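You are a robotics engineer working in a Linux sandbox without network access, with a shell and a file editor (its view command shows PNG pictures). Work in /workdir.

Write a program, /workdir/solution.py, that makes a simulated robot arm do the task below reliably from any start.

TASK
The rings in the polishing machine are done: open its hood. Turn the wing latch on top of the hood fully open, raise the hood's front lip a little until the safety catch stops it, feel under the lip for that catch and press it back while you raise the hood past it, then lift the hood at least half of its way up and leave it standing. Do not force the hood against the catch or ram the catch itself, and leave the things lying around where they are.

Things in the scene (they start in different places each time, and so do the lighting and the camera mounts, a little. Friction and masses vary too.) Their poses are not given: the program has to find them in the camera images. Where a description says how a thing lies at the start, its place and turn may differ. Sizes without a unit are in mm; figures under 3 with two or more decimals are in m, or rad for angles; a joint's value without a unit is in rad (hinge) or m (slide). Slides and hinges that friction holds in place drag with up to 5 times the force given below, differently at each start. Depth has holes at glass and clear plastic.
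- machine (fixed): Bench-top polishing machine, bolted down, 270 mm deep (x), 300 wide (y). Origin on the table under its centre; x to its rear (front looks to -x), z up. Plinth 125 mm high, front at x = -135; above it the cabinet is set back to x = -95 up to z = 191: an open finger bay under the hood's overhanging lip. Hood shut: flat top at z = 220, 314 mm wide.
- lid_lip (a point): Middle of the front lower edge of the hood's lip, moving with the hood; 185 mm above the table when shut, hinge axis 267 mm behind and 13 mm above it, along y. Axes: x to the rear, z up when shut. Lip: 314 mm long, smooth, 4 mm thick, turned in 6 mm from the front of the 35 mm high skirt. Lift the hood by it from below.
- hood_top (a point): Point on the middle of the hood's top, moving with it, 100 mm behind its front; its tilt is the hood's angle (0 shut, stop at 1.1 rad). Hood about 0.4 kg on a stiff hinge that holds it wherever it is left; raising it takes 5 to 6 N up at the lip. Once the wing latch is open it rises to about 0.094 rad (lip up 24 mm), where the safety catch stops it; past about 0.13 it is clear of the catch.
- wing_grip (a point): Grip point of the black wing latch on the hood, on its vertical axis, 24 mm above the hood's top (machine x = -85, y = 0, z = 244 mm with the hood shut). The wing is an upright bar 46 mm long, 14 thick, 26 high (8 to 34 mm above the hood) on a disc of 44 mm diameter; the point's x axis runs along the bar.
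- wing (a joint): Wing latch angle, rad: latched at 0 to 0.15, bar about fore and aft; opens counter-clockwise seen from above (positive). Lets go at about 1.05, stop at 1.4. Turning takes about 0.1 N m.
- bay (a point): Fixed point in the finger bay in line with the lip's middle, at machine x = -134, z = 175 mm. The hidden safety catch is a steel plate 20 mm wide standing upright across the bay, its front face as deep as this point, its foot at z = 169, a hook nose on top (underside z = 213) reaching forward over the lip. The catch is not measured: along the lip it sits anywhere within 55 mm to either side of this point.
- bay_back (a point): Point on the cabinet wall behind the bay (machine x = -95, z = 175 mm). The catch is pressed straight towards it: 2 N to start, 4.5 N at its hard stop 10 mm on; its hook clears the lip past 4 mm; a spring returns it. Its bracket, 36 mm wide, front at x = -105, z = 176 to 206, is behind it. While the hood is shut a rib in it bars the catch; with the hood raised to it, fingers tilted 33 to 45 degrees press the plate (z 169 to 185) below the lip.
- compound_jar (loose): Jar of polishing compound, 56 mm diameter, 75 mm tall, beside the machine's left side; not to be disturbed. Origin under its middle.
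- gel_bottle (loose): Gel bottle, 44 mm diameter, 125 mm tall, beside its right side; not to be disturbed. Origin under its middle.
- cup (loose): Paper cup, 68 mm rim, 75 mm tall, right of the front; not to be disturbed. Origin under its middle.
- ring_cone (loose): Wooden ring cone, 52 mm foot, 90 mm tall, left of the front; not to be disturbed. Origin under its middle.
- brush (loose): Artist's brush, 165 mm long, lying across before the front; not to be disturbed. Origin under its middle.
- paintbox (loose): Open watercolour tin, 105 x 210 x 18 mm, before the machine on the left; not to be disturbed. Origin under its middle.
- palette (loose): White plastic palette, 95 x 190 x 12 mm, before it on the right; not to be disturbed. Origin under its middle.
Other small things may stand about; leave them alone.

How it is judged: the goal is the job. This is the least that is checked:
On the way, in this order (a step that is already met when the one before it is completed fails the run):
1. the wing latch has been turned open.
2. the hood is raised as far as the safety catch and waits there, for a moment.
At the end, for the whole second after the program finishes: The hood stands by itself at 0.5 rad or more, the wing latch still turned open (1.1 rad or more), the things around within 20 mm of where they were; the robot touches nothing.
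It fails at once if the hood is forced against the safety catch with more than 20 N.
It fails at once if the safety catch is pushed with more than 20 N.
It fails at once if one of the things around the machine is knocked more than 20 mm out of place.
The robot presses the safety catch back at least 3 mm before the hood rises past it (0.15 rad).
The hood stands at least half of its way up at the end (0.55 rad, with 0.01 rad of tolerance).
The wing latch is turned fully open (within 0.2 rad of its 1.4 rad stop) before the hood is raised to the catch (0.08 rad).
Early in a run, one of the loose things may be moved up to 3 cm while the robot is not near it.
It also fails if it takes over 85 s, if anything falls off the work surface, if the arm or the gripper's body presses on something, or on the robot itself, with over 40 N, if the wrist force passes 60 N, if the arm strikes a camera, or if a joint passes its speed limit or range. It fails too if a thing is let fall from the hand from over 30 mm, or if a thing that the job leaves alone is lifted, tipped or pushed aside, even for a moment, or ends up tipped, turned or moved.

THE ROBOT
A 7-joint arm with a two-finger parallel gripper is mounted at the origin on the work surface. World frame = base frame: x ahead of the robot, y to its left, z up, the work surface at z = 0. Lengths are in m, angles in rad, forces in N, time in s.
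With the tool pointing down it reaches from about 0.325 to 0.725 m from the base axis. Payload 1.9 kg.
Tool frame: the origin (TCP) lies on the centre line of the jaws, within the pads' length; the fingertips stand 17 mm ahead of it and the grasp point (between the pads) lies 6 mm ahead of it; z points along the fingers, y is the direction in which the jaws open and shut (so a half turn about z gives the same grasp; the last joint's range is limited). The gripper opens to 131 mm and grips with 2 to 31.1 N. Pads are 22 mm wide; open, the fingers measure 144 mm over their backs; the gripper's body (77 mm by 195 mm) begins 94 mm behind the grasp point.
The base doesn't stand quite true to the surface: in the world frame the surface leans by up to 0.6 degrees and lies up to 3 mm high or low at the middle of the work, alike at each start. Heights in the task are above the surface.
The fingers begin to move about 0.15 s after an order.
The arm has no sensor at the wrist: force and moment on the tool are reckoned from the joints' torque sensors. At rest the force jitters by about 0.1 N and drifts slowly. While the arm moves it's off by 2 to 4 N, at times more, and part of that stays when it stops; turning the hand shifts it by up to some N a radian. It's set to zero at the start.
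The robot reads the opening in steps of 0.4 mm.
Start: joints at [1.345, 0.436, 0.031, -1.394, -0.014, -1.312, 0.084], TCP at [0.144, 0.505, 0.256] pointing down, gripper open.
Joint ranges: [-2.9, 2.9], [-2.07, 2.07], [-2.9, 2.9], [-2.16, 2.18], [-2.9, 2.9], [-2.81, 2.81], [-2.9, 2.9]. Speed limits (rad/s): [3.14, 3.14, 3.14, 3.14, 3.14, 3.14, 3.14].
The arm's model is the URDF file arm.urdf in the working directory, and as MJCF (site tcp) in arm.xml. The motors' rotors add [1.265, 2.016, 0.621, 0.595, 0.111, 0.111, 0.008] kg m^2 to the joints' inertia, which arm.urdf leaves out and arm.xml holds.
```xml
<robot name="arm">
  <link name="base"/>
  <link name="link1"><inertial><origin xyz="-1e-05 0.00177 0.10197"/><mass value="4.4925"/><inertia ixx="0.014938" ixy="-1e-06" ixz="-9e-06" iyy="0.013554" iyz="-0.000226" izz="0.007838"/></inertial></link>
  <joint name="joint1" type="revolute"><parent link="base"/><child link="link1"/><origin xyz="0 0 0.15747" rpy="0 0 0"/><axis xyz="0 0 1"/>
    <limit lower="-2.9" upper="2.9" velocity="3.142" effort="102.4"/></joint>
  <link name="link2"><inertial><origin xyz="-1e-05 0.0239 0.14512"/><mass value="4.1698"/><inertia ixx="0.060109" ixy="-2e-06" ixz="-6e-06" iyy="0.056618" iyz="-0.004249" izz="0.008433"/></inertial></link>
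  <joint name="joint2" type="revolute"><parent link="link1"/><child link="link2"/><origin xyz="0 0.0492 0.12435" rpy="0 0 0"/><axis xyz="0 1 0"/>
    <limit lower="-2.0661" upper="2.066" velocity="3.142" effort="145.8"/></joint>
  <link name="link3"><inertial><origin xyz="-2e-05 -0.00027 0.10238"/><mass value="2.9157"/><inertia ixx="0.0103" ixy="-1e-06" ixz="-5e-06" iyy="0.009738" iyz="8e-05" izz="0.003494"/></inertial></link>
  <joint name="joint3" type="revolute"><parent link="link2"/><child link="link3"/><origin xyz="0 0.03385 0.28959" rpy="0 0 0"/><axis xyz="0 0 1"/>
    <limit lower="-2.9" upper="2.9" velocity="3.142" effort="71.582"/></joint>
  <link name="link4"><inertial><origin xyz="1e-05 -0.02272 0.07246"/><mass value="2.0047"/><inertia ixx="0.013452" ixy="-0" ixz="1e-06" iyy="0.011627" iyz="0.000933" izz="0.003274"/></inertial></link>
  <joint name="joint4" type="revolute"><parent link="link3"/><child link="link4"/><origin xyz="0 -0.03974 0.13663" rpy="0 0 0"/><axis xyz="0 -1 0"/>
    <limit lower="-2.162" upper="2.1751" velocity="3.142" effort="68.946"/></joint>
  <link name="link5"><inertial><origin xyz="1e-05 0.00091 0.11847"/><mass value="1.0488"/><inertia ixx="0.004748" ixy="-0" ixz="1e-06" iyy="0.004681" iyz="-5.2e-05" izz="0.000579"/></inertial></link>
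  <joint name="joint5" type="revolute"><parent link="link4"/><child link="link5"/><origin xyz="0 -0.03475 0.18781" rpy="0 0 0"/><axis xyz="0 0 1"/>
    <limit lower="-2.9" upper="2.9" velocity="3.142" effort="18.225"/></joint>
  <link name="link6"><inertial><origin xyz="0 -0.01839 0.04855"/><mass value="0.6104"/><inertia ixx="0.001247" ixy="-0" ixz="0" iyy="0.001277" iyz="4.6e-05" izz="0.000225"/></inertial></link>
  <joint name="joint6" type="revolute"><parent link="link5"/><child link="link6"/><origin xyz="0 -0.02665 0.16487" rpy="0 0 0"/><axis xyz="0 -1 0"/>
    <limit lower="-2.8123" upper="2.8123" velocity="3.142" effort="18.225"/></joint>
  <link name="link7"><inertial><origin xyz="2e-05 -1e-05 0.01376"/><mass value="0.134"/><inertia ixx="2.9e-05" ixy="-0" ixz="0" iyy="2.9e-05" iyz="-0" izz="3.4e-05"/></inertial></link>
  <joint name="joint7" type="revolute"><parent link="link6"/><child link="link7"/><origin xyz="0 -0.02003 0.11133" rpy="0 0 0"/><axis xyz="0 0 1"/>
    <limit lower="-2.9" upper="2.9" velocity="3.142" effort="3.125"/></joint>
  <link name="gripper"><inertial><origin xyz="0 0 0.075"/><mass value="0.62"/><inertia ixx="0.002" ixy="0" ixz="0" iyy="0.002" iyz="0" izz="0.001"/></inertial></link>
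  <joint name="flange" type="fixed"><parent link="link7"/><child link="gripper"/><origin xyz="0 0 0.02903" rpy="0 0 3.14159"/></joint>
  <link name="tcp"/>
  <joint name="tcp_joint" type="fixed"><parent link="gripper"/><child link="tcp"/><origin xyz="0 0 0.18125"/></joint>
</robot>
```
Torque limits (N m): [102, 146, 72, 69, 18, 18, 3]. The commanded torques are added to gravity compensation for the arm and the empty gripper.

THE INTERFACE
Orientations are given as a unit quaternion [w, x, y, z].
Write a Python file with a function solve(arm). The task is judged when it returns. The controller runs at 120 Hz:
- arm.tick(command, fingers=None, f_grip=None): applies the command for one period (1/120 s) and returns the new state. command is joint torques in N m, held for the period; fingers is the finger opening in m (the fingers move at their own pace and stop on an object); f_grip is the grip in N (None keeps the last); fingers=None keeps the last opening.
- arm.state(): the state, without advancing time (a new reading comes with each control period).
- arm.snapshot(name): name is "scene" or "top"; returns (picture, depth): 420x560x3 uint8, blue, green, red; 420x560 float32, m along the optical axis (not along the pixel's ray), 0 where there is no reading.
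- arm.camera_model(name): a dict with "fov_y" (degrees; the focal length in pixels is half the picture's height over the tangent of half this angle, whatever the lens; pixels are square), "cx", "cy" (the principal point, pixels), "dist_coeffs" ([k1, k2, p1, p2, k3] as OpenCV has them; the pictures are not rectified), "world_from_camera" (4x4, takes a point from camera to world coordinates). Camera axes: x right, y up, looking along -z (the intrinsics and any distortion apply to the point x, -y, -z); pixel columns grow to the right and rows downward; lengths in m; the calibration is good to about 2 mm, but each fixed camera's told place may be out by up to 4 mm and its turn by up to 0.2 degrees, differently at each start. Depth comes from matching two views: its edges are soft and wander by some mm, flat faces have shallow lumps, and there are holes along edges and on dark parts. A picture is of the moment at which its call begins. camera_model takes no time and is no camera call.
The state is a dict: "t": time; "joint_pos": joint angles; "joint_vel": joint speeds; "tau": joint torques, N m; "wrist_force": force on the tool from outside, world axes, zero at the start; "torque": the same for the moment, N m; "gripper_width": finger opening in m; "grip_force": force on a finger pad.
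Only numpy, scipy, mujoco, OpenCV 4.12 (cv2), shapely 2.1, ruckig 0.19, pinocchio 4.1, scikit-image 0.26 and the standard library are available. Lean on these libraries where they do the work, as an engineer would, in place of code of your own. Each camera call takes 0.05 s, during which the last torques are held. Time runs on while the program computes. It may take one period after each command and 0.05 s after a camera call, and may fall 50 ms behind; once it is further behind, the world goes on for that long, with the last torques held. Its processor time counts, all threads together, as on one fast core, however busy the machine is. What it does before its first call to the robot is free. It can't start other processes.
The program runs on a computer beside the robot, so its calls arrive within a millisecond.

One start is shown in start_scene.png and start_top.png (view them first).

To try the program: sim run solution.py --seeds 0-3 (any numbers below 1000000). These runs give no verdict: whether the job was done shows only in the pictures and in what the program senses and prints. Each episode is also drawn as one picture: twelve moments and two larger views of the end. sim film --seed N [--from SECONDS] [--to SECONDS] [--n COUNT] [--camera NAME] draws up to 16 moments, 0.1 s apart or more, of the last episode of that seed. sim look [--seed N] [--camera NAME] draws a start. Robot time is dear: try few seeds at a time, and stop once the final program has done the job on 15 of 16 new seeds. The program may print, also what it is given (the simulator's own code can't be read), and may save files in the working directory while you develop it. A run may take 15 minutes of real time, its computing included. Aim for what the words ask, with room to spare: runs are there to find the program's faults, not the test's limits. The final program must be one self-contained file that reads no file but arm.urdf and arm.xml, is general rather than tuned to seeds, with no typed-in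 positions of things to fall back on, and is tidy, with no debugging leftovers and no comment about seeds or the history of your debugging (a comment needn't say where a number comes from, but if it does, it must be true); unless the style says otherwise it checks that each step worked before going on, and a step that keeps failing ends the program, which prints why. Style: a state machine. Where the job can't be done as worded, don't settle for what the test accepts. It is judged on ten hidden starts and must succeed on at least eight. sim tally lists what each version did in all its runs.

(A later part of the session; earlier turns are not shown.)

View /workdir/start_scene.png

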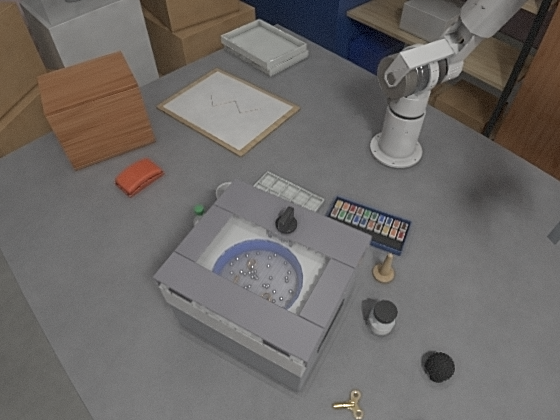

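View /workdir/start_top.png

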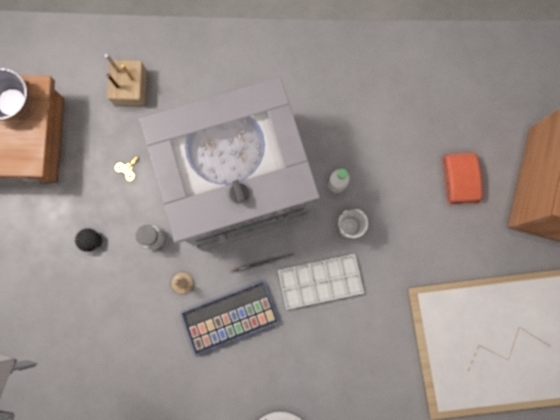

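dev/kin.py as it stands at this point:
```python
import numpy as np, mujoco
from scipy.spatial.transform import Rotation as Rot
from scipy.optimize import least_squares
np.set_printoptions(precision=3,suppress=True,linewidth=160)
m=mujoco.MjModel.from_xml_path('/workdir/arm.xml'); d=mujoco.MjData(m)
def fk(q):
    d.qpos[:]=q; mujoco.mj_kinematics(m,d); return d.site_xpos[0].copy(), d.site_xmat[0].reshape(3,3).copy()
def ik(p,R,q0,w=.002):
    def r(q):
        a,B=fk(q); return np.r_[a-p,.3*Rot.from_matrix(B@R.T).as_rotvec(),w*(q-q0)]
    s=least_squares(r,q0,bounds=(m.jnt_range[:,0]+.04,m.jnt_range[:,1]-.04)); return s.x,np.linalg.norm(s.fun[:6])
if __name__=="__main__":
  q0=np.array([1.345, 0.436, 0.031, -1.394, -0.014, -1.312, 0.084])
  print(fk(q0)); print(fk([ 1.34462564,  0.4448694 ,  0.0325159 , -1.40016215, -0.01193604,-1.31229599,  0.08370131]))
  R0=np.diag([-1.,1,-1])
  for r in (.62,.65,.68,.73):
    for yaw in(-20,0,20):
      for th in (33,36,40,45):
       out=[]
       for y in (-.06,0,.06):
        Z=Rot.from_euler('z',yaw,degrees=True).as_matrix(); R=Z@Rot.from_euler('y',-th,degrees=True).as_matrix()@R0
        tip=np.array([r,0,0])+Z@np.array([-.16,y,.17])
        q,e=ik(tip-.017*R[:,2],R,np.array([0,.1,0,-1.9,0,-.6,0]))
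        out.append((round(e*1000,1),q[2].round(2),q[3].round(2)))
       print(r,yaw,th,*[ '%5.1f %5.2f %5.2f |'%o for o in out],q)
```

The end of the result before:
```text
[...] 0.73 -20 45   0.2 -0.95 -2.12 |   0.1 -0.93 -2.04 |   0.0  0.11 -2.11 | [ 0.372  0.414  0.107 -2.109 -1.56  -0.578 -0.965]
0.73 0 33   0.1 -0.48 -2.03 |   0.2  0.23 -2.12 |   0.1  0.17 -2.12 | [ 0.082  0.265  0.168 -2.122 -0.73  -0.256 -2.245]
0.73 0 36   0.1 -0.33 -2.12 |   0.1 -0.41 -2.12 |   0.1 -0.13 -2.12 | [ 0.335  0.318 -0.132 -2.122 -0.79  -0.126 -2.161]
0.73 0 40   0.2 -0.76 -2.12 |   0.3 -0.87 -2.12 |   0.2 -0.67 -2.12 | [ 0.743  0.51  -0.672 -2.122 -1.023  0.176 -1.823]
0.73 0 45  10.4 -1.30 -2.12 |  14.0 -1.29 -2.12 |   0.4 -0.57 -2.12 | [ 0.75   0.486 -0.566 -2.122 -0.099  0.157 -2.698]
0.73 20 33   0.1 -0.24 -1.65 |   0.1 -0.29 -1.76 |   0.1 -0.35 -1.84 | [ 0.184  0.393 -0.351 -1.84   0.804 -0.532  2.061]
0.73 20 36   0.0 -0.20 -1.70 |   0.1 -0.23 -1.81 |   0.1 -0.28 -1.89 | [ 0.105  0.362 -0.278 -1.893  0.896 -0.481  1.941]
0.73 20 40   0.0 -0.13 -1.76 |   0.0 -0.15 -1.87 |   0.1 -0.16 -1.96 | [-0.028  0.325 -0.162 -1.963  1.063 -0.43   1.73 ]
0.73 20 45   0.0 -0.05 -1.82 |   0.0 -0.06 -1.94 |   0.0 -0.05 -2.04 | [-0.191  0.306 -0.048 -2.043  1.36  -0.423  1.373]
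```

```bash
cd /workdir; sed -i 's/R0=np.diag(\[-1.,1,-1\])/R0=np.diag([1.,-1,-1])/' dev/kin.py; python3 dev/kin.py
```

```text
(array([0.144, 0.505, 0.255]), array([[ 0.275,  0.962,  0.   ],
       [ 0.962, -0.275, -0.   ],
       [-0.   ,  0.   , -1.   ]]))
(array([0.142, 0.502, 0.248]), array([[ 0.274,  0.962, -0.005],
       [ 0.962, -0.274, -0.015],
       [-0.016, -0.001, -1.   ]]))
0.62 -20 33   0.1 -0.99 -2.12 |   0.1 -0.94 -2.05 |   0.1 -0.89 -1.95 | [ 1.254  0.626 -0.886 -1.945  0.067 -0.388  0.856]
0.62 -20 36   0.1 -1.08 -2.12 |   0.1 -1.00 -2.07 |   0.1 -0.97 -1.96 | [ 1.326  0.701 -0.965 -1.964  0.179 -0.331  0.798]
0.62 -20 40   0.3 -1.20 -2.12 |   0.1 -1.05 -2.11 |   0.1 -1.03 -1.99 | [ 1.397  0.788 -1.034 -1.994  0.301 -0.258  0.745]
0.62 -20 45  10.9 -1.39 -2.12 |   0.1 -1.11 -2.12 |   0.1 -1.09 -2.03 | [ 1.463  0.889 -1.086 -2.033  0.433 -0.17   0.697]
0.62 0 33   0.1 -0.54 -2.12 |   0.2 -0.74 -2.12 |   0.1 -0.82 -2.12 | [ 1.058  0.366 -0.817 -2.122  0.351 -0.223  0.029]
0.62 0 36   0.3 -0.66 -2.12 |   0.3 -0.85 -2.12 |   0.2 -0.91 -2.12 | [ 1.125  0.418 -0.914 -2.122  0.697 -0.188 -0.293]
0.62 0 40   0.7 -0.97 -2.12 |   1.7 -1.20 -2.12 |   0.7 -1.06 -2.12 | [ 1.164  0.5   -1.058 -2.122  1.355 -0.233 -0.947]
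0.62 0 45  16.4 -1.31 -2.12 |  21.1 -1.32 -2.12 |  16.3 -1.31 -2.12 | [ 1.215  0.762 -1.315 -2.122  1.763 -0.52  -1.251]
0.62 20 33   0.1  0.13 -2.02 |   0.1  0.07 -2.12 |   0.2 -0.39 -2.12 | [ 0.234  0.172 -0.39  -2.122  0.792 -0.458 -1.133]
0.62 20 36   0.1  0.12 -2.05 |   0.1 -0.06 -2.12 |   0.2 -0.54 -2.12 | [ 0.32   0.215 -0.544 -2.122  1.036 -0.484 -1.39 ]
0.62 20 40   0.1  0.09 -2.07 |   0.2 -0.25 -2.12 |   0.5 -0.85 -2.12 | [ 0.486  0.354 -0.853 -2.122  1.415 -0.644 -1.759]
0.62 20 45   0.1  0.02 -2.10 |   0.3 -0.55 -2.12 |  10.5 -1.30 -2.12 | [ 0.582  0.782 -1.299 -2.122  1.767 -1.198 -1.988]
0.65 -20 33   0.1 -0.86 -2.08 |   0.1 -0.85 -1.99 |   0.1 -0.81 -1.88 | [ 1.141  0.625 -0.806 -1.884  0.011 -0.399  0.867]
0.65 -20 36   0.1 -0.93 -2.10 |   0.1 -0.93 -2.01 |   0.1 -0.90 -1.90 | [ 1.221  0.699 -0.899 -1.902  0.127 -0.339  0.807]
0.65 -20 40   0.1 -1.00 -2.12 |   0.1 -0.99 -2.04 |   0.1 -0.98 -1.93 | [ 1.299  0.787 -0.982 -1.931  0.256 -0.263  0.748]
0.65 -20 45   0.3 -1.05 -2.12 |   0.1 -1.03 -2.09 |   0.1 -1.05 -1.97 | [ 1.371  0.886 -1.046 -1.97   0.397 -0.172  0.693]
0.65 0 33   0.1 -0.25 -2.12 |   0.1 -0.46 -2.12 |   0.1 -0.57 -2.12 | [ 0.814  0.313 -0.569 -2.122 -0.011 -0.2    0.325]
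0.65 0 36   0.2 -0.35 -2.12 |   0.1 -0.57 -2.12 |   0.1 -0.69 -2.12 | [ 0.928  0.367 -0.694 -2.122  0.263 -0.134  0.089]
0.65 0 40   0.4 -0.48 -2.12 |   0.4 -0.64 -2.12 |   0.2 -0.76 -2.12 | [ 0.973  0.395 -0.761 -2.122  0.747 -0.073 -0.382]
0.65 0 45   0.8 -1.08 -2.12 |   3.6 -1.28 -2.12 |   0.5 -1.13 -2.12 | [ 1.078  0.617 -1.126 -2.122  1.904 -0.377 -1.497]
0.65 20 33   0.1  0.21 -1.97 |   0.1  0.16 -2.07 |   0.1 -0.05 -2.12 | [-0.058  0.153 -0.053 -2.122  0.656 -0.419 -1.003]
0.65 20 36   0.1  0.21 -2.00 |   0.1  0.15 -2.10 |   0.2 -0.18 -2.12 | [ 0.012  0.176 -0.179 -2.122  0.88  -0.42  -1.246]
0.65 20 40   0.1  0.18 -2.02 |   0.1  0.09 -2.12 |   0.2 -0.38 -2.12 | [ 0.12   0.231 -0.384 -2.122  1.21  -0.476 -1.602]
0.65 20 45   0.1  0.09 -2.05 |   0.2 -0.16 -2.12 |   0.4 -0.81 -2.12 | [ 0.365  0.417 -0.805 -2.122  1.623 -0.729 -1.986]
0.68 -20 33   0.1 -0.77 -2.01 |   0.1 -0.77 -1.92 |   0.1 -0.73 -1.82 | [ 1.035  0.631 -0.729 -1.82  -0.037 -0.417  0.875]
0.68 -20 36   0.1 -0.85 -2.04 |   0.1 -0.86 -1.94 |   0.1 -0.83 -1.84 | [ 1.122  0.703 -0.833 -1.837  0.077 -0.353  0.818]
0.68 -20 40   0.1 -0.91 -2.07 |   0.1 -0.94 -1.98 |   0.1 -0.93 -1.87 | [ 1.207  0.789 -0.929 -1.866  0.211 -0.274  0.756]
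0.68 -20 45   0.1 -0.94 -2.12 |   0.1 -0.99 -2.02 |   0.1 -1.01 -1.90 | [ 1.284  0.888 -1.006 -1.904  0.358 -0.18   0.695]
0.68 0 33   0.0  0.01 -2.12 |   0.0 -0.20 -2.12 |   0.1 -0.42 -2.08 | [ 0.647  0.321 -0.422 -2.077 -0.105 -0.214  0.377]
0.68 0 36   0.1 -0.10 -2.12 |   0.1 -0.34 -2.12 |   0.1 -0.54 -2.09 | [ 0.757  0.36  -0.537 -2.095  0.03  -0.128  0.276]
0.68 0 40   0.3 -0.17 -2.12 |   0.2 -0.40 -2.12 |   0.1 -0.61 -2.12 | [ 0.831  0.391 -0.608 -2.122  0.266 -0.024  0.072]
0.68 0 45   0.4 -0.44 -2.12 |   0.5 -0.62 -2.11 |   2.5 -0.47 -2.12 | [ 0.666  0.32  -0.467 -2.122  1.138  0.059 -0.881]
0.68 20 33   0.1  0.28 -1.92 |   0.1  0.23 -2.02 |   0.1  0.20 -2.11 | [-0.266  0.163  0.203 -2.109  0.53  -0.389 -0.868]
0.68 20 36   0.1  0.29 -1.95 |   0.1  0.24 -2.05 |   0.1  0.14 -2.12 | [-0.25   0.168  0.143 -2.122  0.732 -0.368 -1.09 ]
0.68 20 40   0.1  0.28 -1.98 |   0.1  0.21 -2.08 |   0.2 -0.02 -2.12 | [-0.174  0.199 -0.017 -2.122  1.066 -0.39  -1.46 ]
0.68 20 45   0.1  0.19 -2.00 |   0.2  0.08 -2.10 |   0.3 -0.31 -2.12 | [-0.013  0.281 -0.31  -2.122  1.472 -0.517 -1.9  ]
0.73 -20 33   0.1 -0.63 -1.90 |   0.1 -0.64 -1.81 |   0.1 -0.61 -1.70 | [ 0.875  0.654 -0.608 -1.703 -0.103 -0.456  0.88 ]
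0.73 -20 36   0.1 -0.73 -1.92 |   0.1 -0.75 -1.83 |   0.1 -0.72 -1.72 | [ 0.967  0.717 -0.723 -1.722 -0.002 -0.387  0.837]
0.73 -20 40   0.1 -0.82 -1.96 |   0.1 -0.84 -1.86 |   0.1 -0.84 -1.75 | [ 1.062  0.801 -0.84  -1.75   0.132 -0.302  0.778]
0.73 -20 45   0.1 -0.87 -2.00 |   0.1 -0.92 -1.90 |   0.1 -0.94 -1.79 | [ 1.148  0.899 -0.94  -1.787  0.287 -0.203  0.713]
0.73 0 33   0.0  0.05 -2.00 |   0.0 -0.12 -2.00 |   0.1 -0.29 -1.96 | [ 0.487  0.379 -0.293 -1.961 -0.099 -0.256  0.333]
0.73 0 36   0.0  0.07 -2.06 |   0.0 -0.18 -2.04 |   0.1 -0.39 -1.99 | [ 0.577  0.404 -0.392 -1.987 -0.012 -0.167  0.273]
0.73 0 40   0.1  0.11 -2.12 |   0.0 -0.23 -2.09 |   0.1 -0.47 -2.02 | [ 0.655  0.431 -0.471 -2.024  0.132 -0.051  0.16 ]
0.73 0 45   1.2  0.26 -2.12 |   0.6 -0.07 -2.12 |   0.1 -0.47 -2.08 | [ 0.672  0.437 -0.469 -2.082  0.315  0.098 -0.008]
0.73 20 33   0.1  0.36 -1.81 |   0.1  0.33 -1.92 |   0.1  0.30 -2.01 | [-0.321  0.244  0.303 -2.012  0.379 -0.385 -0.71 ]
0.73 20 36   0.1  0.41 -1.86 |   0.1  0.38 -1.96 |   0.1  0.36 -2.06 | [-0.397  0.228  0.364 -2.056  0.511 -0.328 -0.855]
0.73 20 40   0.1  0.48 -1.91 |   0.1  0.44 -2.01 |   0.2  0.43 -2.10 | [-0.494  0.219  0.427 -2.101  0.782 -0.28  -1.152]
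0.73 20 45   0.1  1.17 -2.12 |   0.2  0.30 -2.02 |   0.2  0.18 -2.09 | [-0.377  0.265  0.18  -2.089  1.302 -0.357 -1.728]
```

```bash
cd /workdir; cat > dev/e1.py <<'E'
import numpy as np, mujoco, pickle, time
from scipy.spatial.transform import Rotation as Rot
m=mujoco.MjModel.from_xml_path('arm.xml'); d=mujoco.MjData(m)
DT=1/120
def kin(q):
    d.qpos[:]=q; mujoco.mj_kinematics(m,d); mujoco.mj_comPos(m,d); J=np.zeros((6,7)); mujoco.mj_jacSite(m,d,J[:3],J[3:],0)
    return d.site_xpos[0].copy(), d.site_xmat[0].reshape(3,3).copy(),J
def ik(p,R,q):
    q=q.copy()
    for i in range(100):
        a,B,J=kin(q); e=np.r_[p-a,Rot.from_matrix(R@B.T).as_rotvec()]
        dq=J.T@np.linalg.solve(J@J.T+1e-4*np.eye(6),e); q+=dq*min(1,.2/abs(dq).max())
    return q
def solve(arm):
    s=arm.state(); qd=s['joint_pos'].copy(); log=[]; pics=[]; I=np.zeros(7)
    def step(q,v,a,w,f=None):
        nonlocal s
        d.qpos[:]=s['joint_pos']; d.qvel[:]=0; mujoco.mj_forward(m,d); M=np.zeros((7,7)); mujoco.mj_fullM(m,M,d.qM) if hasattr(d,'qM') else None
        g=d.qfrc_bias.copy()
        u=M@(a+w*w*(q-s['joint_pos'])+1.6*w*(v-s['joint_vel']))
        s=arm.tick(u,f)
        log.append(np.r_[s['t'],q,v,s['joint_pos'],s['joint_vel'],u,s['tau']-g,s['wrist_force'],s['torque'],s['gripper_width'],w])
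    def mv(q1,T,w,f=None):
        nonlocal qd
        n=int(T/DT)
        for i in range(1,n+1):
            x=i/n; D=q1-qd
            step(qd+D*(10*x**3-15*x**4+6*x**5),D*30*x*x*(1-x)**2/T,D*60*x*(1-x)*(1-2*x)/T/T,w,f)
        qd=q1.copy()
    cam=arm.camera_model('scene'); T=cam['world_from_camera']
    p,R,_=kin(qd)
    mv(ik(p+[0,0,.2],R,qd),1.2,20,0.)
    c=T[:3,3]-T[:3,2]*.36
    ax=T[:3,:3]@np.array([0,-1.,0])
    ax=np.array([0,0,-1.]); 
    # fingers across the view
    z=-T[:3,1]; 
    h=np.array([T[0,2],T[1,2],0]); h/=np.linalg.norm(h)
    z=h*np.sin(.5)-np.array([0,0,1])*np.cos(.5); y=np.cross(z,h); y/=np.linalg.norm(y); x=np.cross(y,z); R=np.c_[x,y,z]
    q=ik(c,R,np.array([.3,.3,0,-1.2,0,-1,0])); print(q)
    mv(q,2.5,20); mv(q,.5,20); pics.append((arm.snapshot('scene'),arm.state()['joint_pos']))
    mv(q,1.2,25,.04); pics.append((arm.snapshot('scene'),arm.state()['joint_pos']))
    q=q+[0,0,0,0,0,0,np.pi/2]; mv(q,1.5,25,0.); mv(q,.5,25); pics.append((arm.snapshot('scene'),arm.state()['joint_pos']))
    p,R,_=kin(q)
    for w in (25,35,45):
        mv(ik(p+[0,-.04,0],R,q),1.5,w); mv(q,1.5,w); mv(q,.4,w)
    pickle.dump((np.array(log),pics,cam),open('/workdir/dev/e1.pkl','wb'))
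E
python3 -c "import mujoco; print(mujoco.__version__, mujoco.mj_fullM.__doc__)"
```

```text
3.10.0 mj_fullM(m: mujoco._structs.MjModel, d: mujoco._structs.MjData, dst: typing.Annotated[numpy.typing.NDArray[numpy.float64], "[m, n]", "flags.writeable", "flags.c_contiguous"]) -> None

Convert sparse inertia matrix into full (i.e. dense) matrix.
```

```bash
cd /workdir; sed -i "s/mujoco.mj_fullM(m,M,d.qM) if hasattr(d,'qM') else None/mujoco.mj_fullM(m,d,M)/" dev/e1.py; sim run dev/e1.py --seeds 1
cat > dev/plot.py <<'E'
import numpy as np, cv2
COL=[(0,0,220),(0,160,0),(220,0,0),(0,160,200),(180,0,180),(160,160,0),(0,0,0)]
def plot(t,panels,fn,W=1800,H=200,marks=()):
    out=[]
    for name,Y in panels:
        Y=np.asarray(Y).reshape(len(t),-1); im=np.full((H,W,3),255,np.uint8); lo,hi=np.nanmin(Y),np.nanmax(Y)+1e-9
        X=(60+(t-t[0])/(t[-1]-t[0])*(W-70)).astype(int)
        st=10**np.floor(np.log10((hi-lo)/2.5)); st*= 1 if (hi-lo)/st<8 else (2 if (hi-lo)/st<16 else 5)
        fy=lambda v:(H-15-(v-lo)/(hi-lo)*(H-30))
        for v in np.arange(np.ceil(lo/st)*st,hi,st):
            cv2.line(im,(60,int(fy(v))),(W,int(fy(v))),(225,)*3); cv2.putText(im,'%.4g'%round(v,9),(0,int(fy(v))+4),0,.4,(0,0,0))
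        for s in range(int(t[0])+1,int(t[-1])+1):
            x=int(np.interp(s,t,X)); cv2.line(im,(x,0),(x,H),(235,)*3); cv2.putText(im,str(s),(x,H-2),0,.35,(0,0,0))
        for k in range(Y.shape[1]): cv2.polylines(im,[np.c_[X,fy(Y[:,k])].astype(np.int32)],False,COL[k],1)
        cv2.putText(im,name,(70,12),0,.5,(0,0,0)); out.append(im)
    cv2.imwrite(fn,np.vstack(out))
E
cat > dev/a1.py <<'E'
import sys; sys.path.insert(0,'dev')
from plot import *; import pickle
L,pics,cam=pickle.load(open('dev/e1.pkl','rb')); t=L[:,0]; c=lambda i:L[:,1+7*i:8+7*i]
print(np.diff(t).max())
plot(t,[('err mrad',1000*(c(0)-c(2))),('vd',c(1)),('verr',c(1)-c(3)),('u',c(4)),('tau-g',c(5)),('F',L[:,43:46]),('M',L[:,46:49]),('w',L[:,49])],'dev/a.png')
cv2.imwrite('dev/b.png',np.hstack([cv2.resize(p[0][0][40:280,160:400],None,fx=3,fy=3,interpolation=cv2.INTER_CUBIC) for p in pics]))
E
python3 dev/a1.py
```

View /workdir/dev/a.png

View /workdir/dev/b.png

```text
seed 1: ran (19.05 s)
  peaks (forces smoothed over 0.04 s; joint_speed as a share of its limit): {'wrist_N': 43.57, 'joint_speed': 0.83}
  printed:
    [-0.02082413  0.72000792  1.91970872 -0.21691435 -1.37685292 -2.02038994
     -0.38009228]
seed 1 drawn, picture: /workdir/pics/film_7_1.png
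1 run
0.05830000000000002
```

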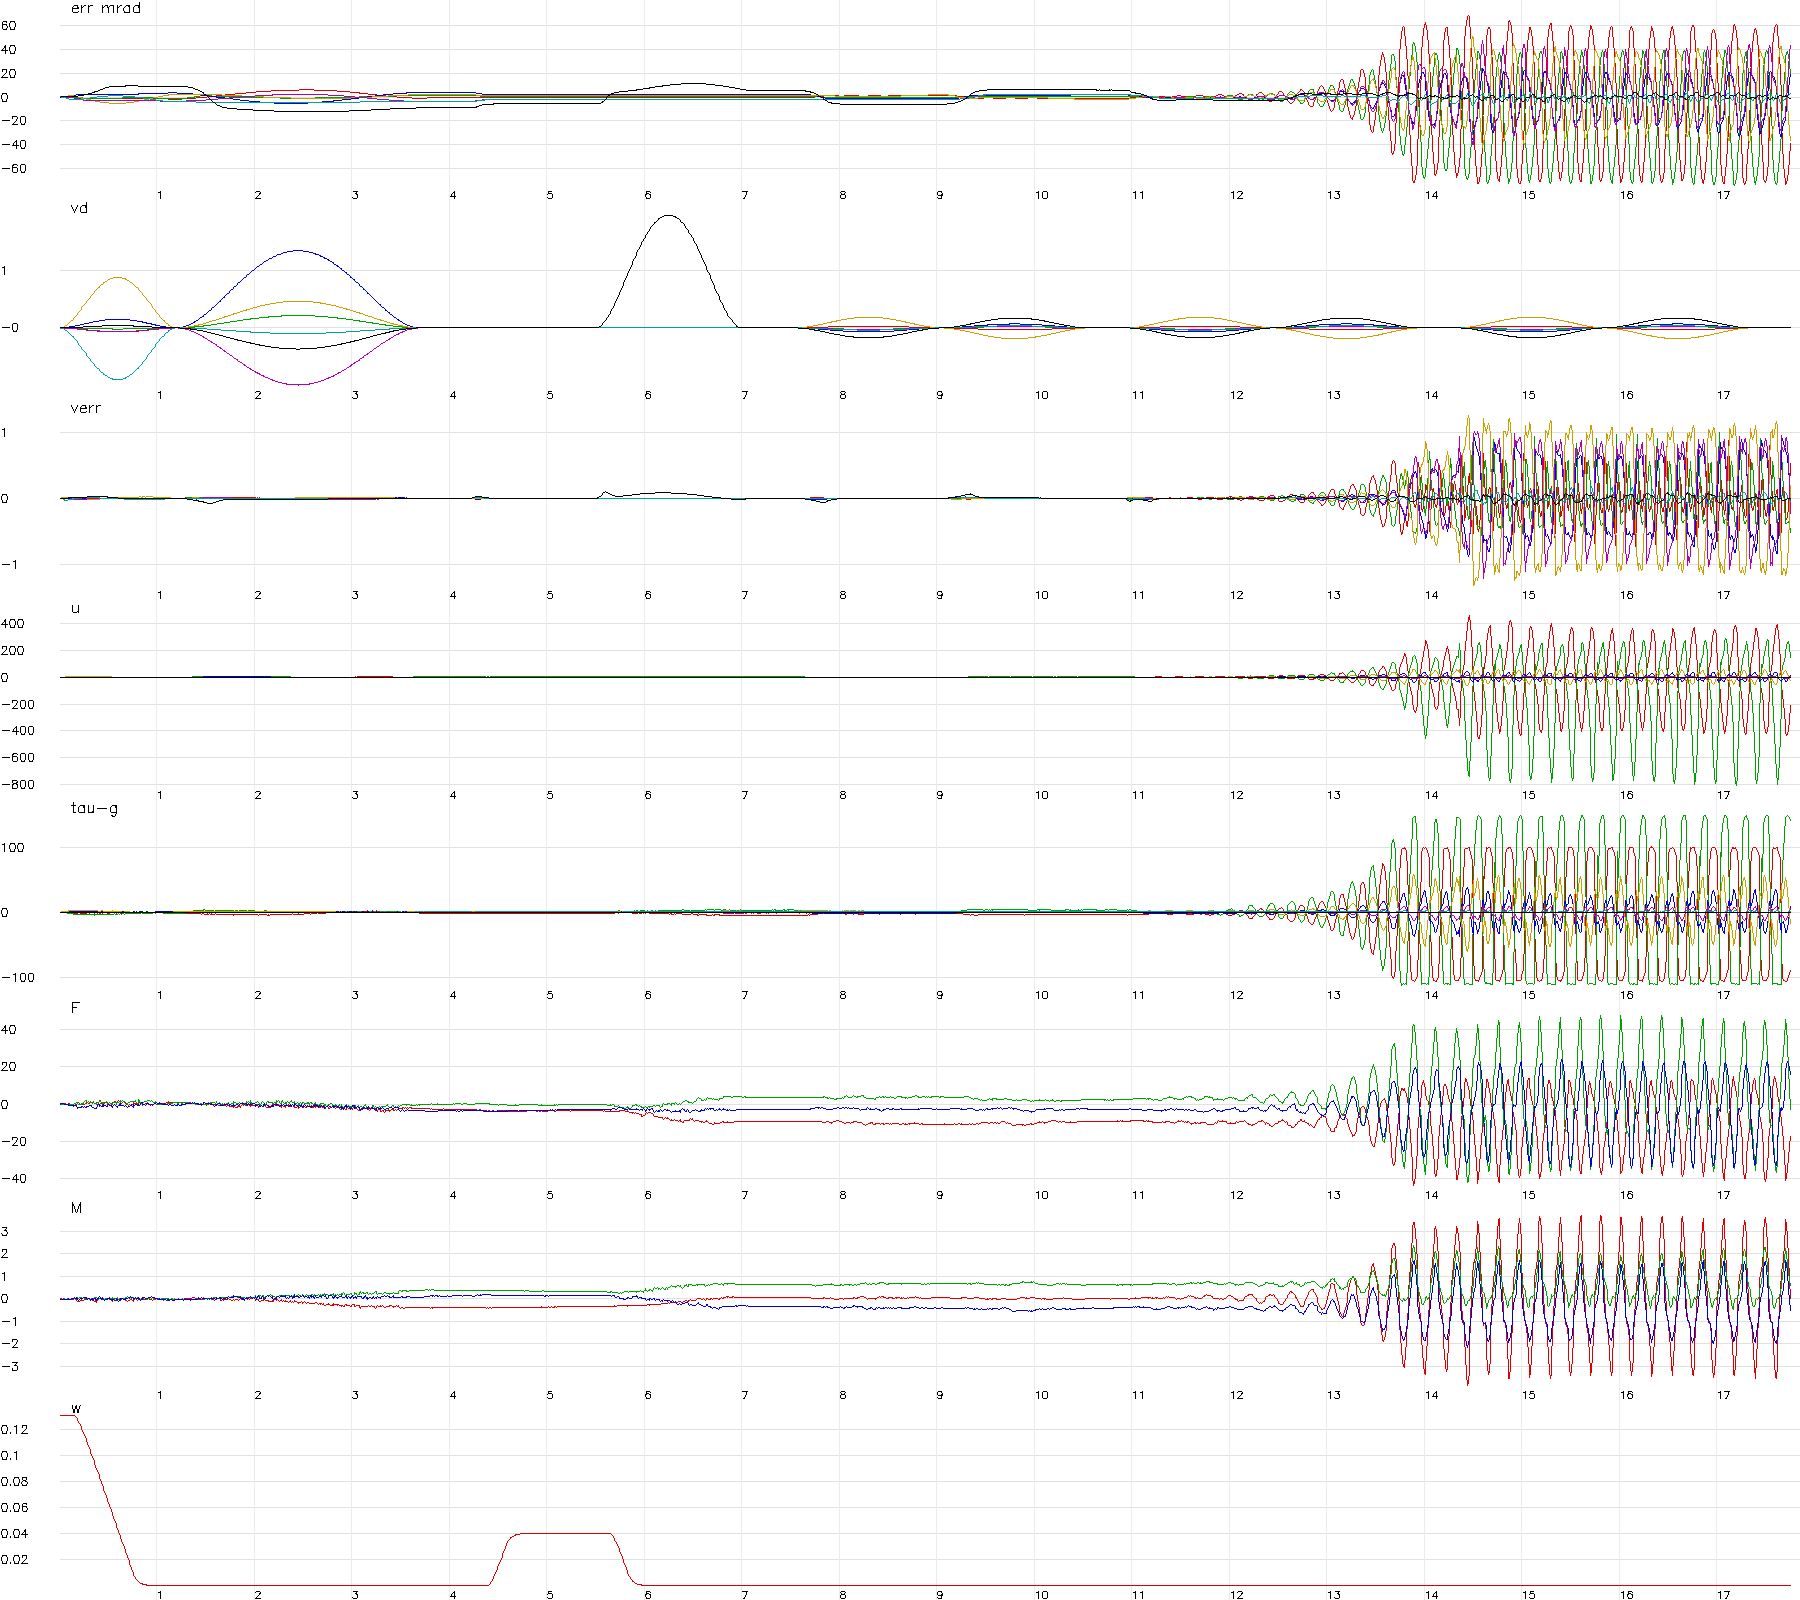

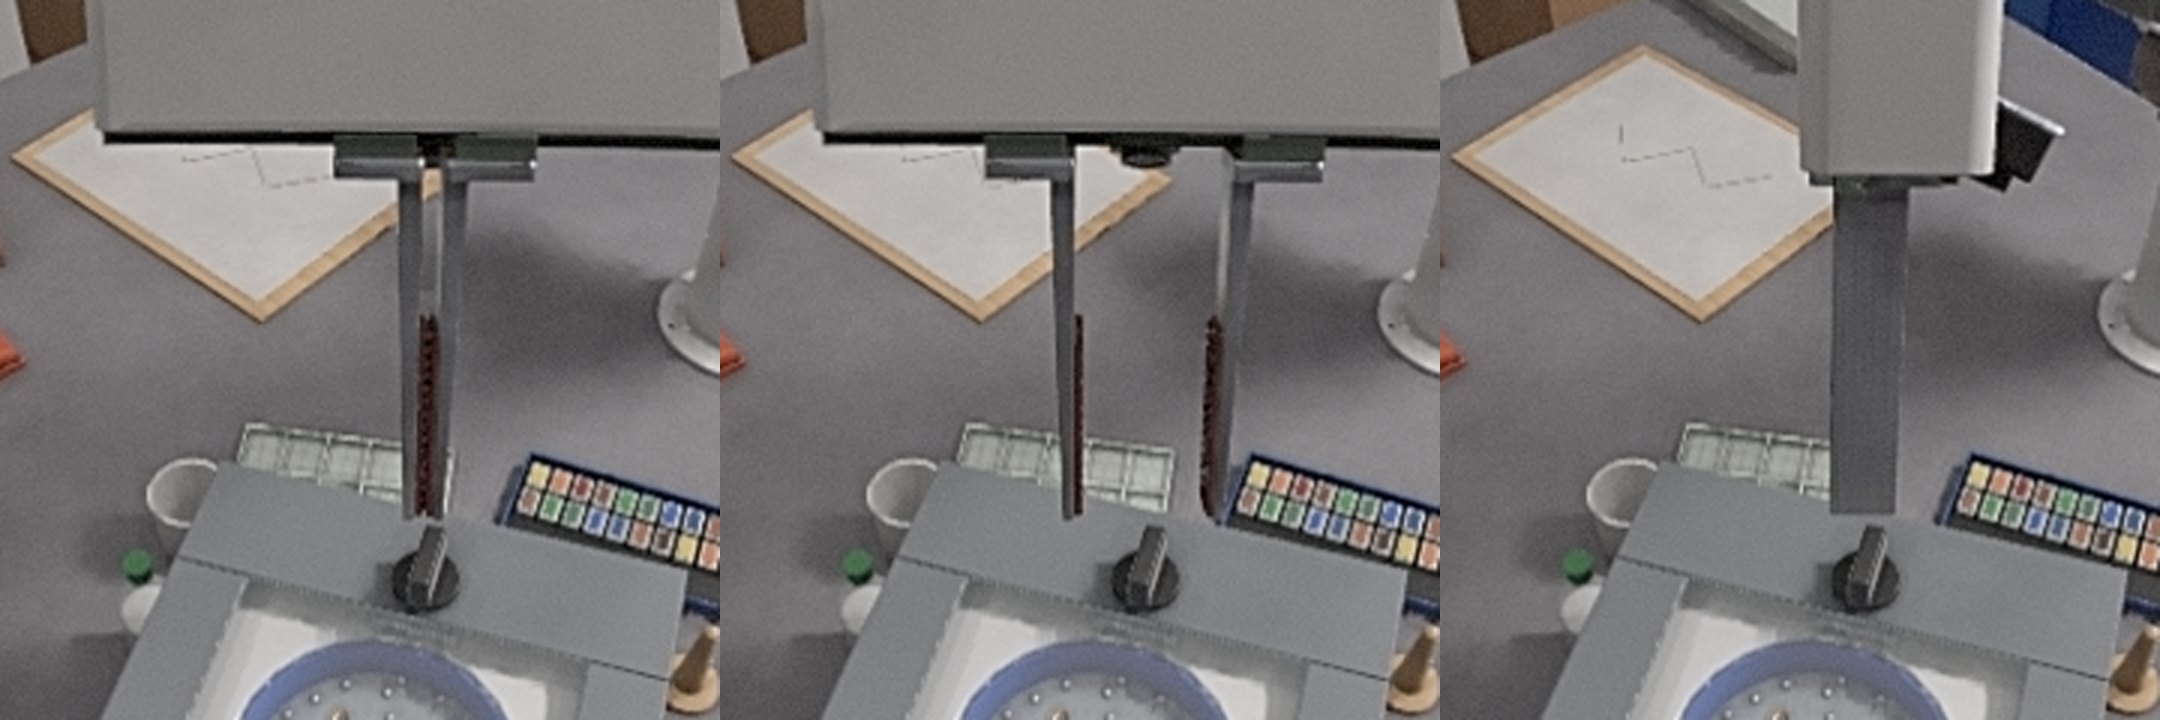

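```bash
cd /workdir; cat > dev/a2.py <<'E'
import sys; sys.path.insert(0,'dev')
from plot import *; import pickle
from kin import *
L,pics,cam=pickle.load(open('dev/e1.pkl','rb')); A=L; L=L[L[:,0]<11.5]; t=L[:,0]; c=lambda i:L[:,1+7*i:8+7*i]
plot(t,[('err mrad',1000*(c(0)-c(2))),('vd',c(1)),('verr',c(1)-c(3)),('u',c(4)),('tau-g',c(5)),('F',L[:,43:46]),('M',L[:,46:49])],'dev/a.png',H=250)
L=A[(A[:,0]>12.4)&(A[:,0]<13.6)]; t=L[:,0]
q=c(2); v=c(3); u=c(4); tau=c(5)
acc=np.gradient(np.gradient(q,axis=0),axis=0)*120**2; vv=np.gradient(q,axis=0)*120
Ma=[]
for i in range(len(t)):
    d.qpos[:]=q[i]; mujoco.mj_forward(m,d); M=np.zeros((7,7)); mujoco.mj_fullM(m,d,M); Ma.append(M@acc[i])
Ma=np.array(Ma); print(M)
w=2*np.pi*4.9; F=lambda x:((x-x.mean(0))*(np.hanning(len(t))*np.exp(-1j*w*t))[:,None]).sum(0)
for n,r in(('v/dq',F(v)/F(vv)),('tau/u',F(tau)/F(u)),('Ma/u',F(Ma)/F(u))): print(n,abs(r),-np.angle(r)/w*1000)
for p in pics: 
    a,R=fk(p[1]); print(a,R)
print(cam['world_from_camera'])
E
python3 dev/a2.py
```

View /workdir/dev/a.png

```text
[[ 2.816 -0.365  0.263 -0.501  0.117  0.013 -0.001]
 [-0.365  4.461 -0.187  0.186 -0.008  0.004  0.   ]
 [ 0.263 -0.187  0.711 -0.109  0.042  0.009 -0.   ]
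 [-0.501  0.186 -0.109  0.843 -0.046 -0.006  0.001]
 [ 0.117 -0.008  0.042 -0.046  0.143  0.004 -0.   ]
 [ 0.013  0.004  0.009 -0.006  0.004  0.147  0.   ]
 [-0.001  0.    -0.     0.001 -0.     0.     0.009]]
v/dq [0.37  0.363 0.324 0.265 0.212 0.417 1.265] [-46.281 -45.991 -52.594 -54.772 -60.28  -39.994 -12.347]
tau/u [0.985 0.977 1.003 1.    1.029 1.727 4.408] [ 1.684  1.072  1.406  0.931  1.756  1.126 11.706]
Ma/u [1.401 1.417 1.367 1.316 1.283 1.328 2.105] [ 2.009  2.453  0.055 -0.664 -1.42   0.961 -0.237]
[0.668 0.248 0.543] [[ 0.566  0.763  0.311]
 [ 0.669 -0.646  0.368]
 [ 0.482 -0.    -0.876]]
[0.668 0.248 0.542] [[ 0.565  0.765  0.31 ]
 [ 0.671 -0.644  0.368]
 [ 0.481  0.    -0.877]]
[0.668 0.248 0.542] [[ 0.771 -0.556  0.31 ]
 [-0.637 -0.678  0.368]
 [ 0.006 -0.481 -0.877]]
[[-0.771 -0.515  0.374  0.845]
 [ 0.637 -0.624  0.454  0.428]
 [-0.001  0.588  0.809  0.851]
 [ 0.     0.     0.     1.   ]]
```

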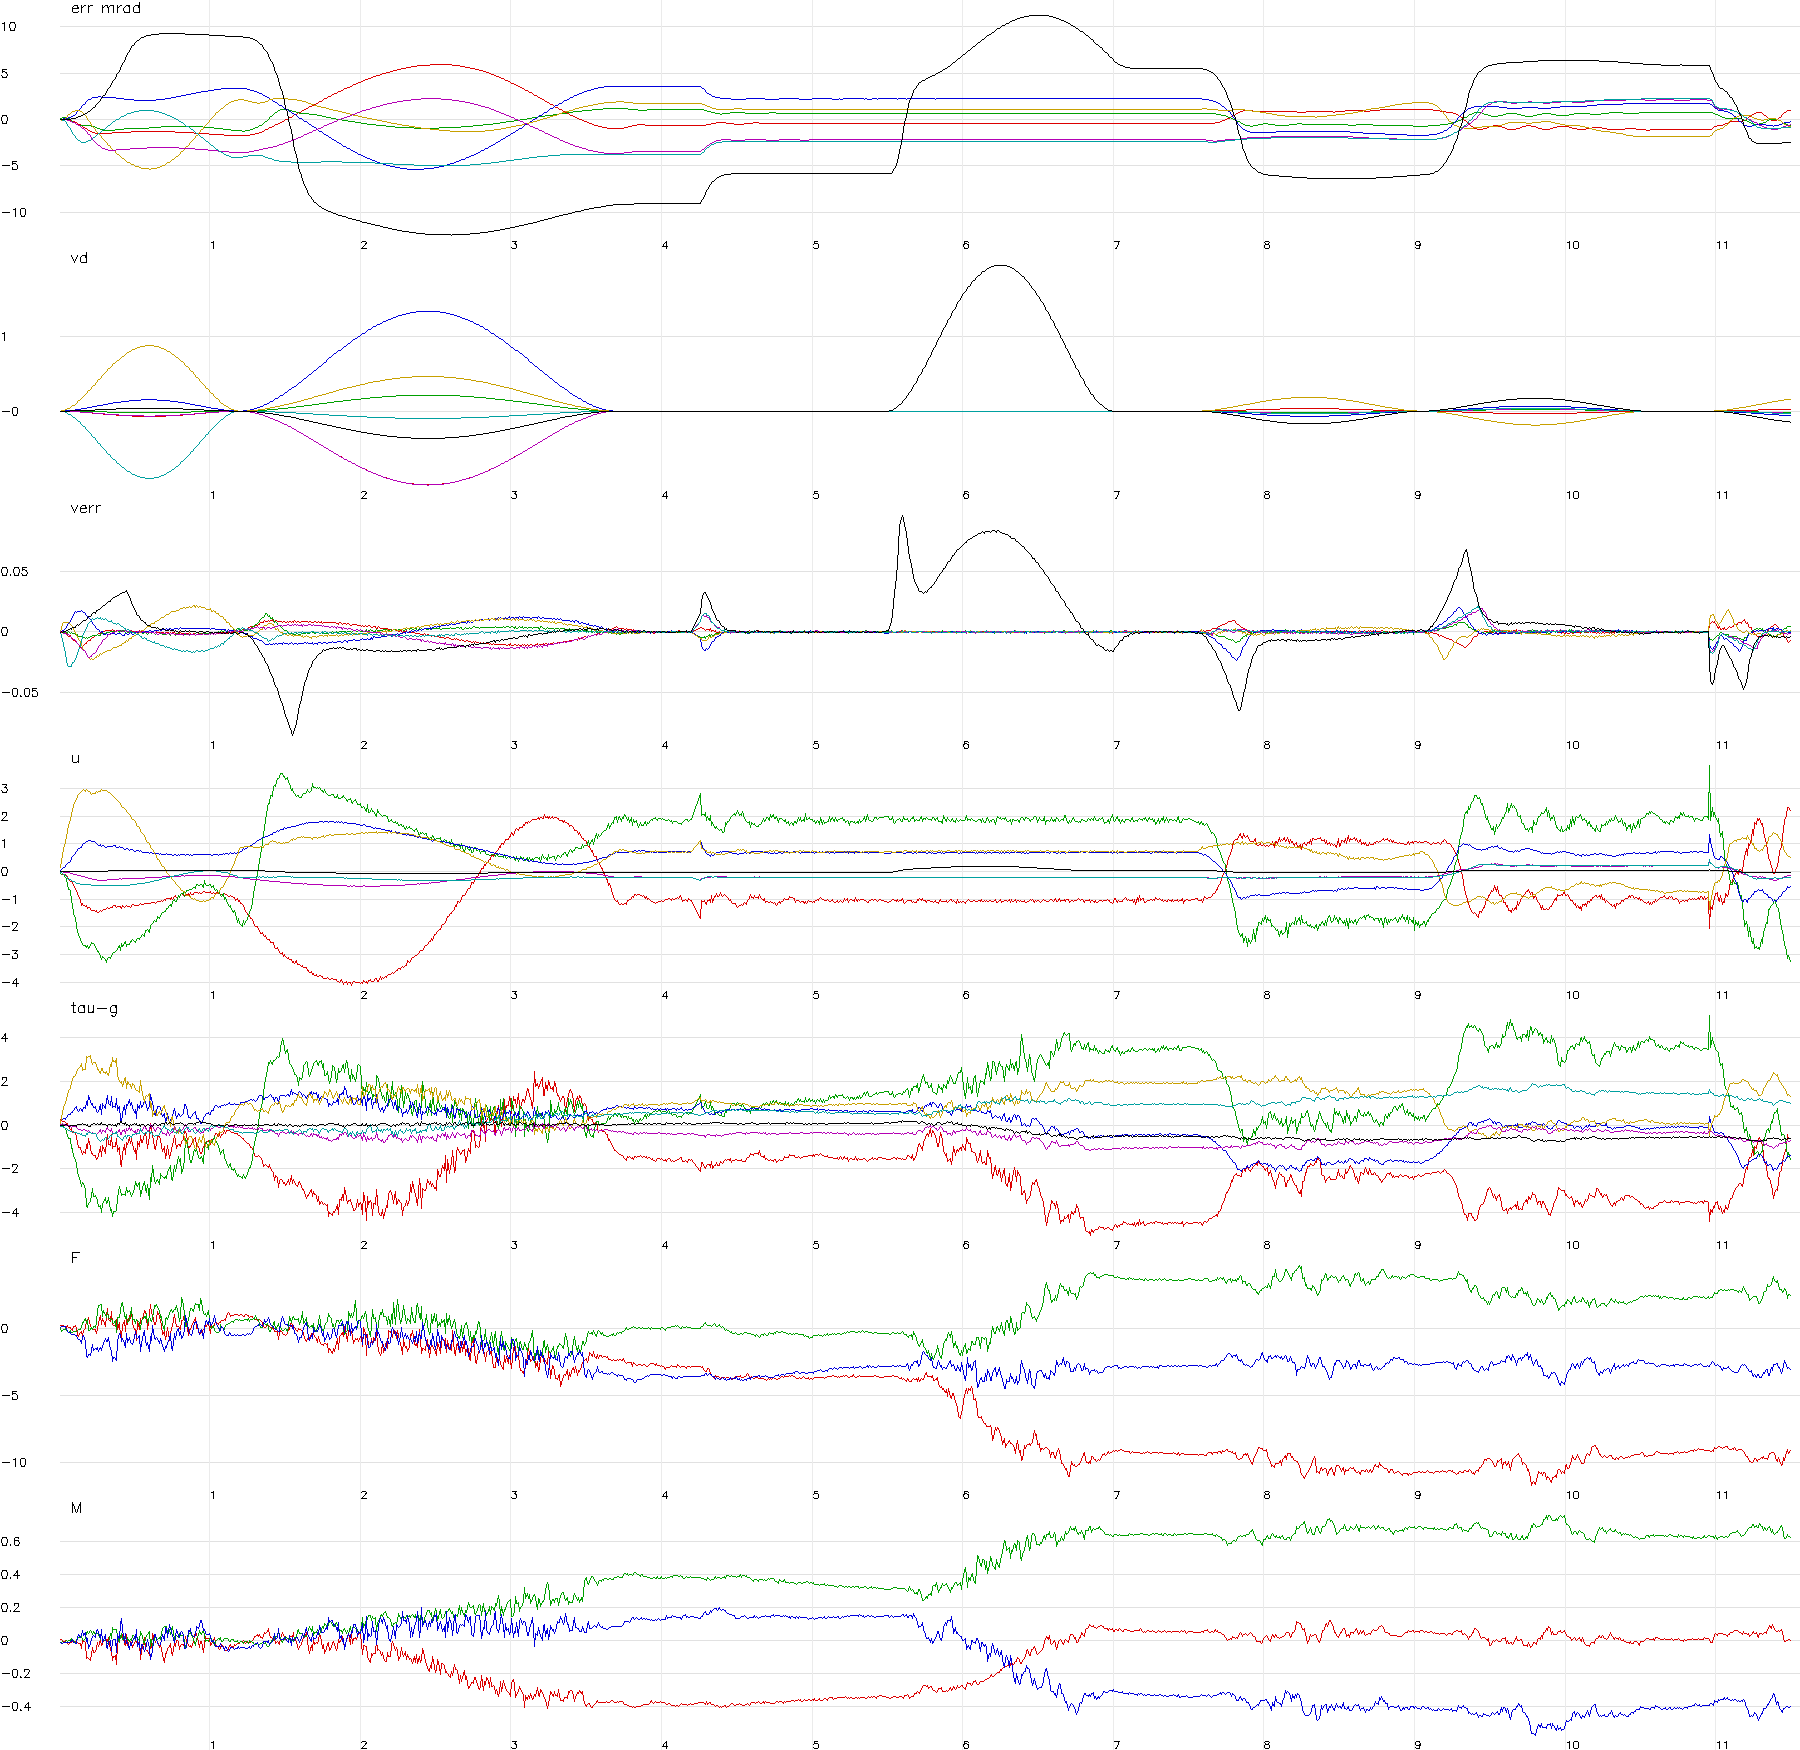

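```bash
cd /workdir; cat > dev/a3.py <<'E'
import sys; sys.path.insert(0,'dev')
import pickle
from kin import *
from scipy.signal import savgol_filter as sg
A,pics,cam=pickle.load(open('dev/e1.pkl','rb'))
L=A[(A[:,0]>12.0)&(A[:,0]<14.5)]; c=lambda i:L[:,1+7*i:8+7*i]
q=c(2); v=c(3); u=c(4)
qd=sg(q,9,5,1,1/120,axis=0); qdd=sg(q,9,5,2,1/120,axis=0)
T=[]
for i in range(len(q)):
    d.qpos[:]=q[i]; d.qvel[:]=qd[i]; mujoco.mj_forward(m,d); M=np.zeros((7,7)); mujoco.mj_fullM(m,d,M); T.append((M-np.diag(m.dof_armature))@qdd[i]+d.qfrc_bias)
T=np.array(T); Td=sg(T,9,4,1,1/120,axis=0); s=slice(10,-10)
for j in range(7):
    X=np.c_[Td[:,j],qdd[:,j],np.gradient(Td[:,j])*120][s]; y=(v-qd)[s,j]; k=np.linalg.lstsq(X,y,rcond=None)[0]; print(j,1/k[0],k[1:]*[1,1/k[0]],np.std(y-X@k)/np.std(y))
# friction
L=A[(A[:,0]<4.1)|((A[:,0]>5.6)&(A[:,0]<7))|((A[:,0]>7.7)&(A[:,0]<10.9))]; q=c(2); v=c(3); u=c(4); a=sg(v,15,2,1,1/120,axis=0); R=[]
for i in range(len(q)):
    d.qpos[:]=q[i]; d.qvel[:]=0; mujoco.mj_forward(m,d); g=d.qfrc_bias.copy(); d.qvel[:]=v[i]; mujoco.mj_forward(m,d); mujoco.mj_fullM(m,d,M); R.append(u[i]-M@a[i]-d.qfrc_bias+g)
R=np.array(R)
for j in range(7):
    k=abs(v[:,j])>.01; X=np.c_[np.sign(v[k,j]),v[k,j],np.ones(k.sum())]; co=np.linalg.lstsq(X,R[k,j],rcond=None)[0]; print(j,co,np.std(R[k,j]-X@co))
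E
python3 dev/a3.py
```

```text
0 1894.6178157184768 [ 0.001 -0.007] 0.034126459028049116
1 2796.2292307755993 [-0.001 -0.008] 0.031242470256561367
2 1358.117565324497 [-0.    -0.007] 0.04494593214910843
3 1424.2254070187278 [-0.    -0.006] 0.04252052995160055
4 378.5806806208553 [-0.    -0.005] 0.07514448090625761
5 422.72254350411845 [-0.002 -0.008] 0.10503857427980919
6 96.16905441386305 [-0.003 -0.008] 0.3647469614677065
0 [1.03  0.773 0.005] 0.10211995514918885
1 [ 1.859  0.931 -0.001] 0.1483533721218761
2 [ 0.697  0.575 -0.001] 0.02720514137637313
3 [ 0.706  0.46  -0.   ] 0.05261788149148441
4 [0.21  0.146 0.   ] 0.007212954587644958
5 [0.215 0.13  0.001] 0.0038771966519617566
6 [0.033 0.081 0.   ] 0.000689883390423178
```

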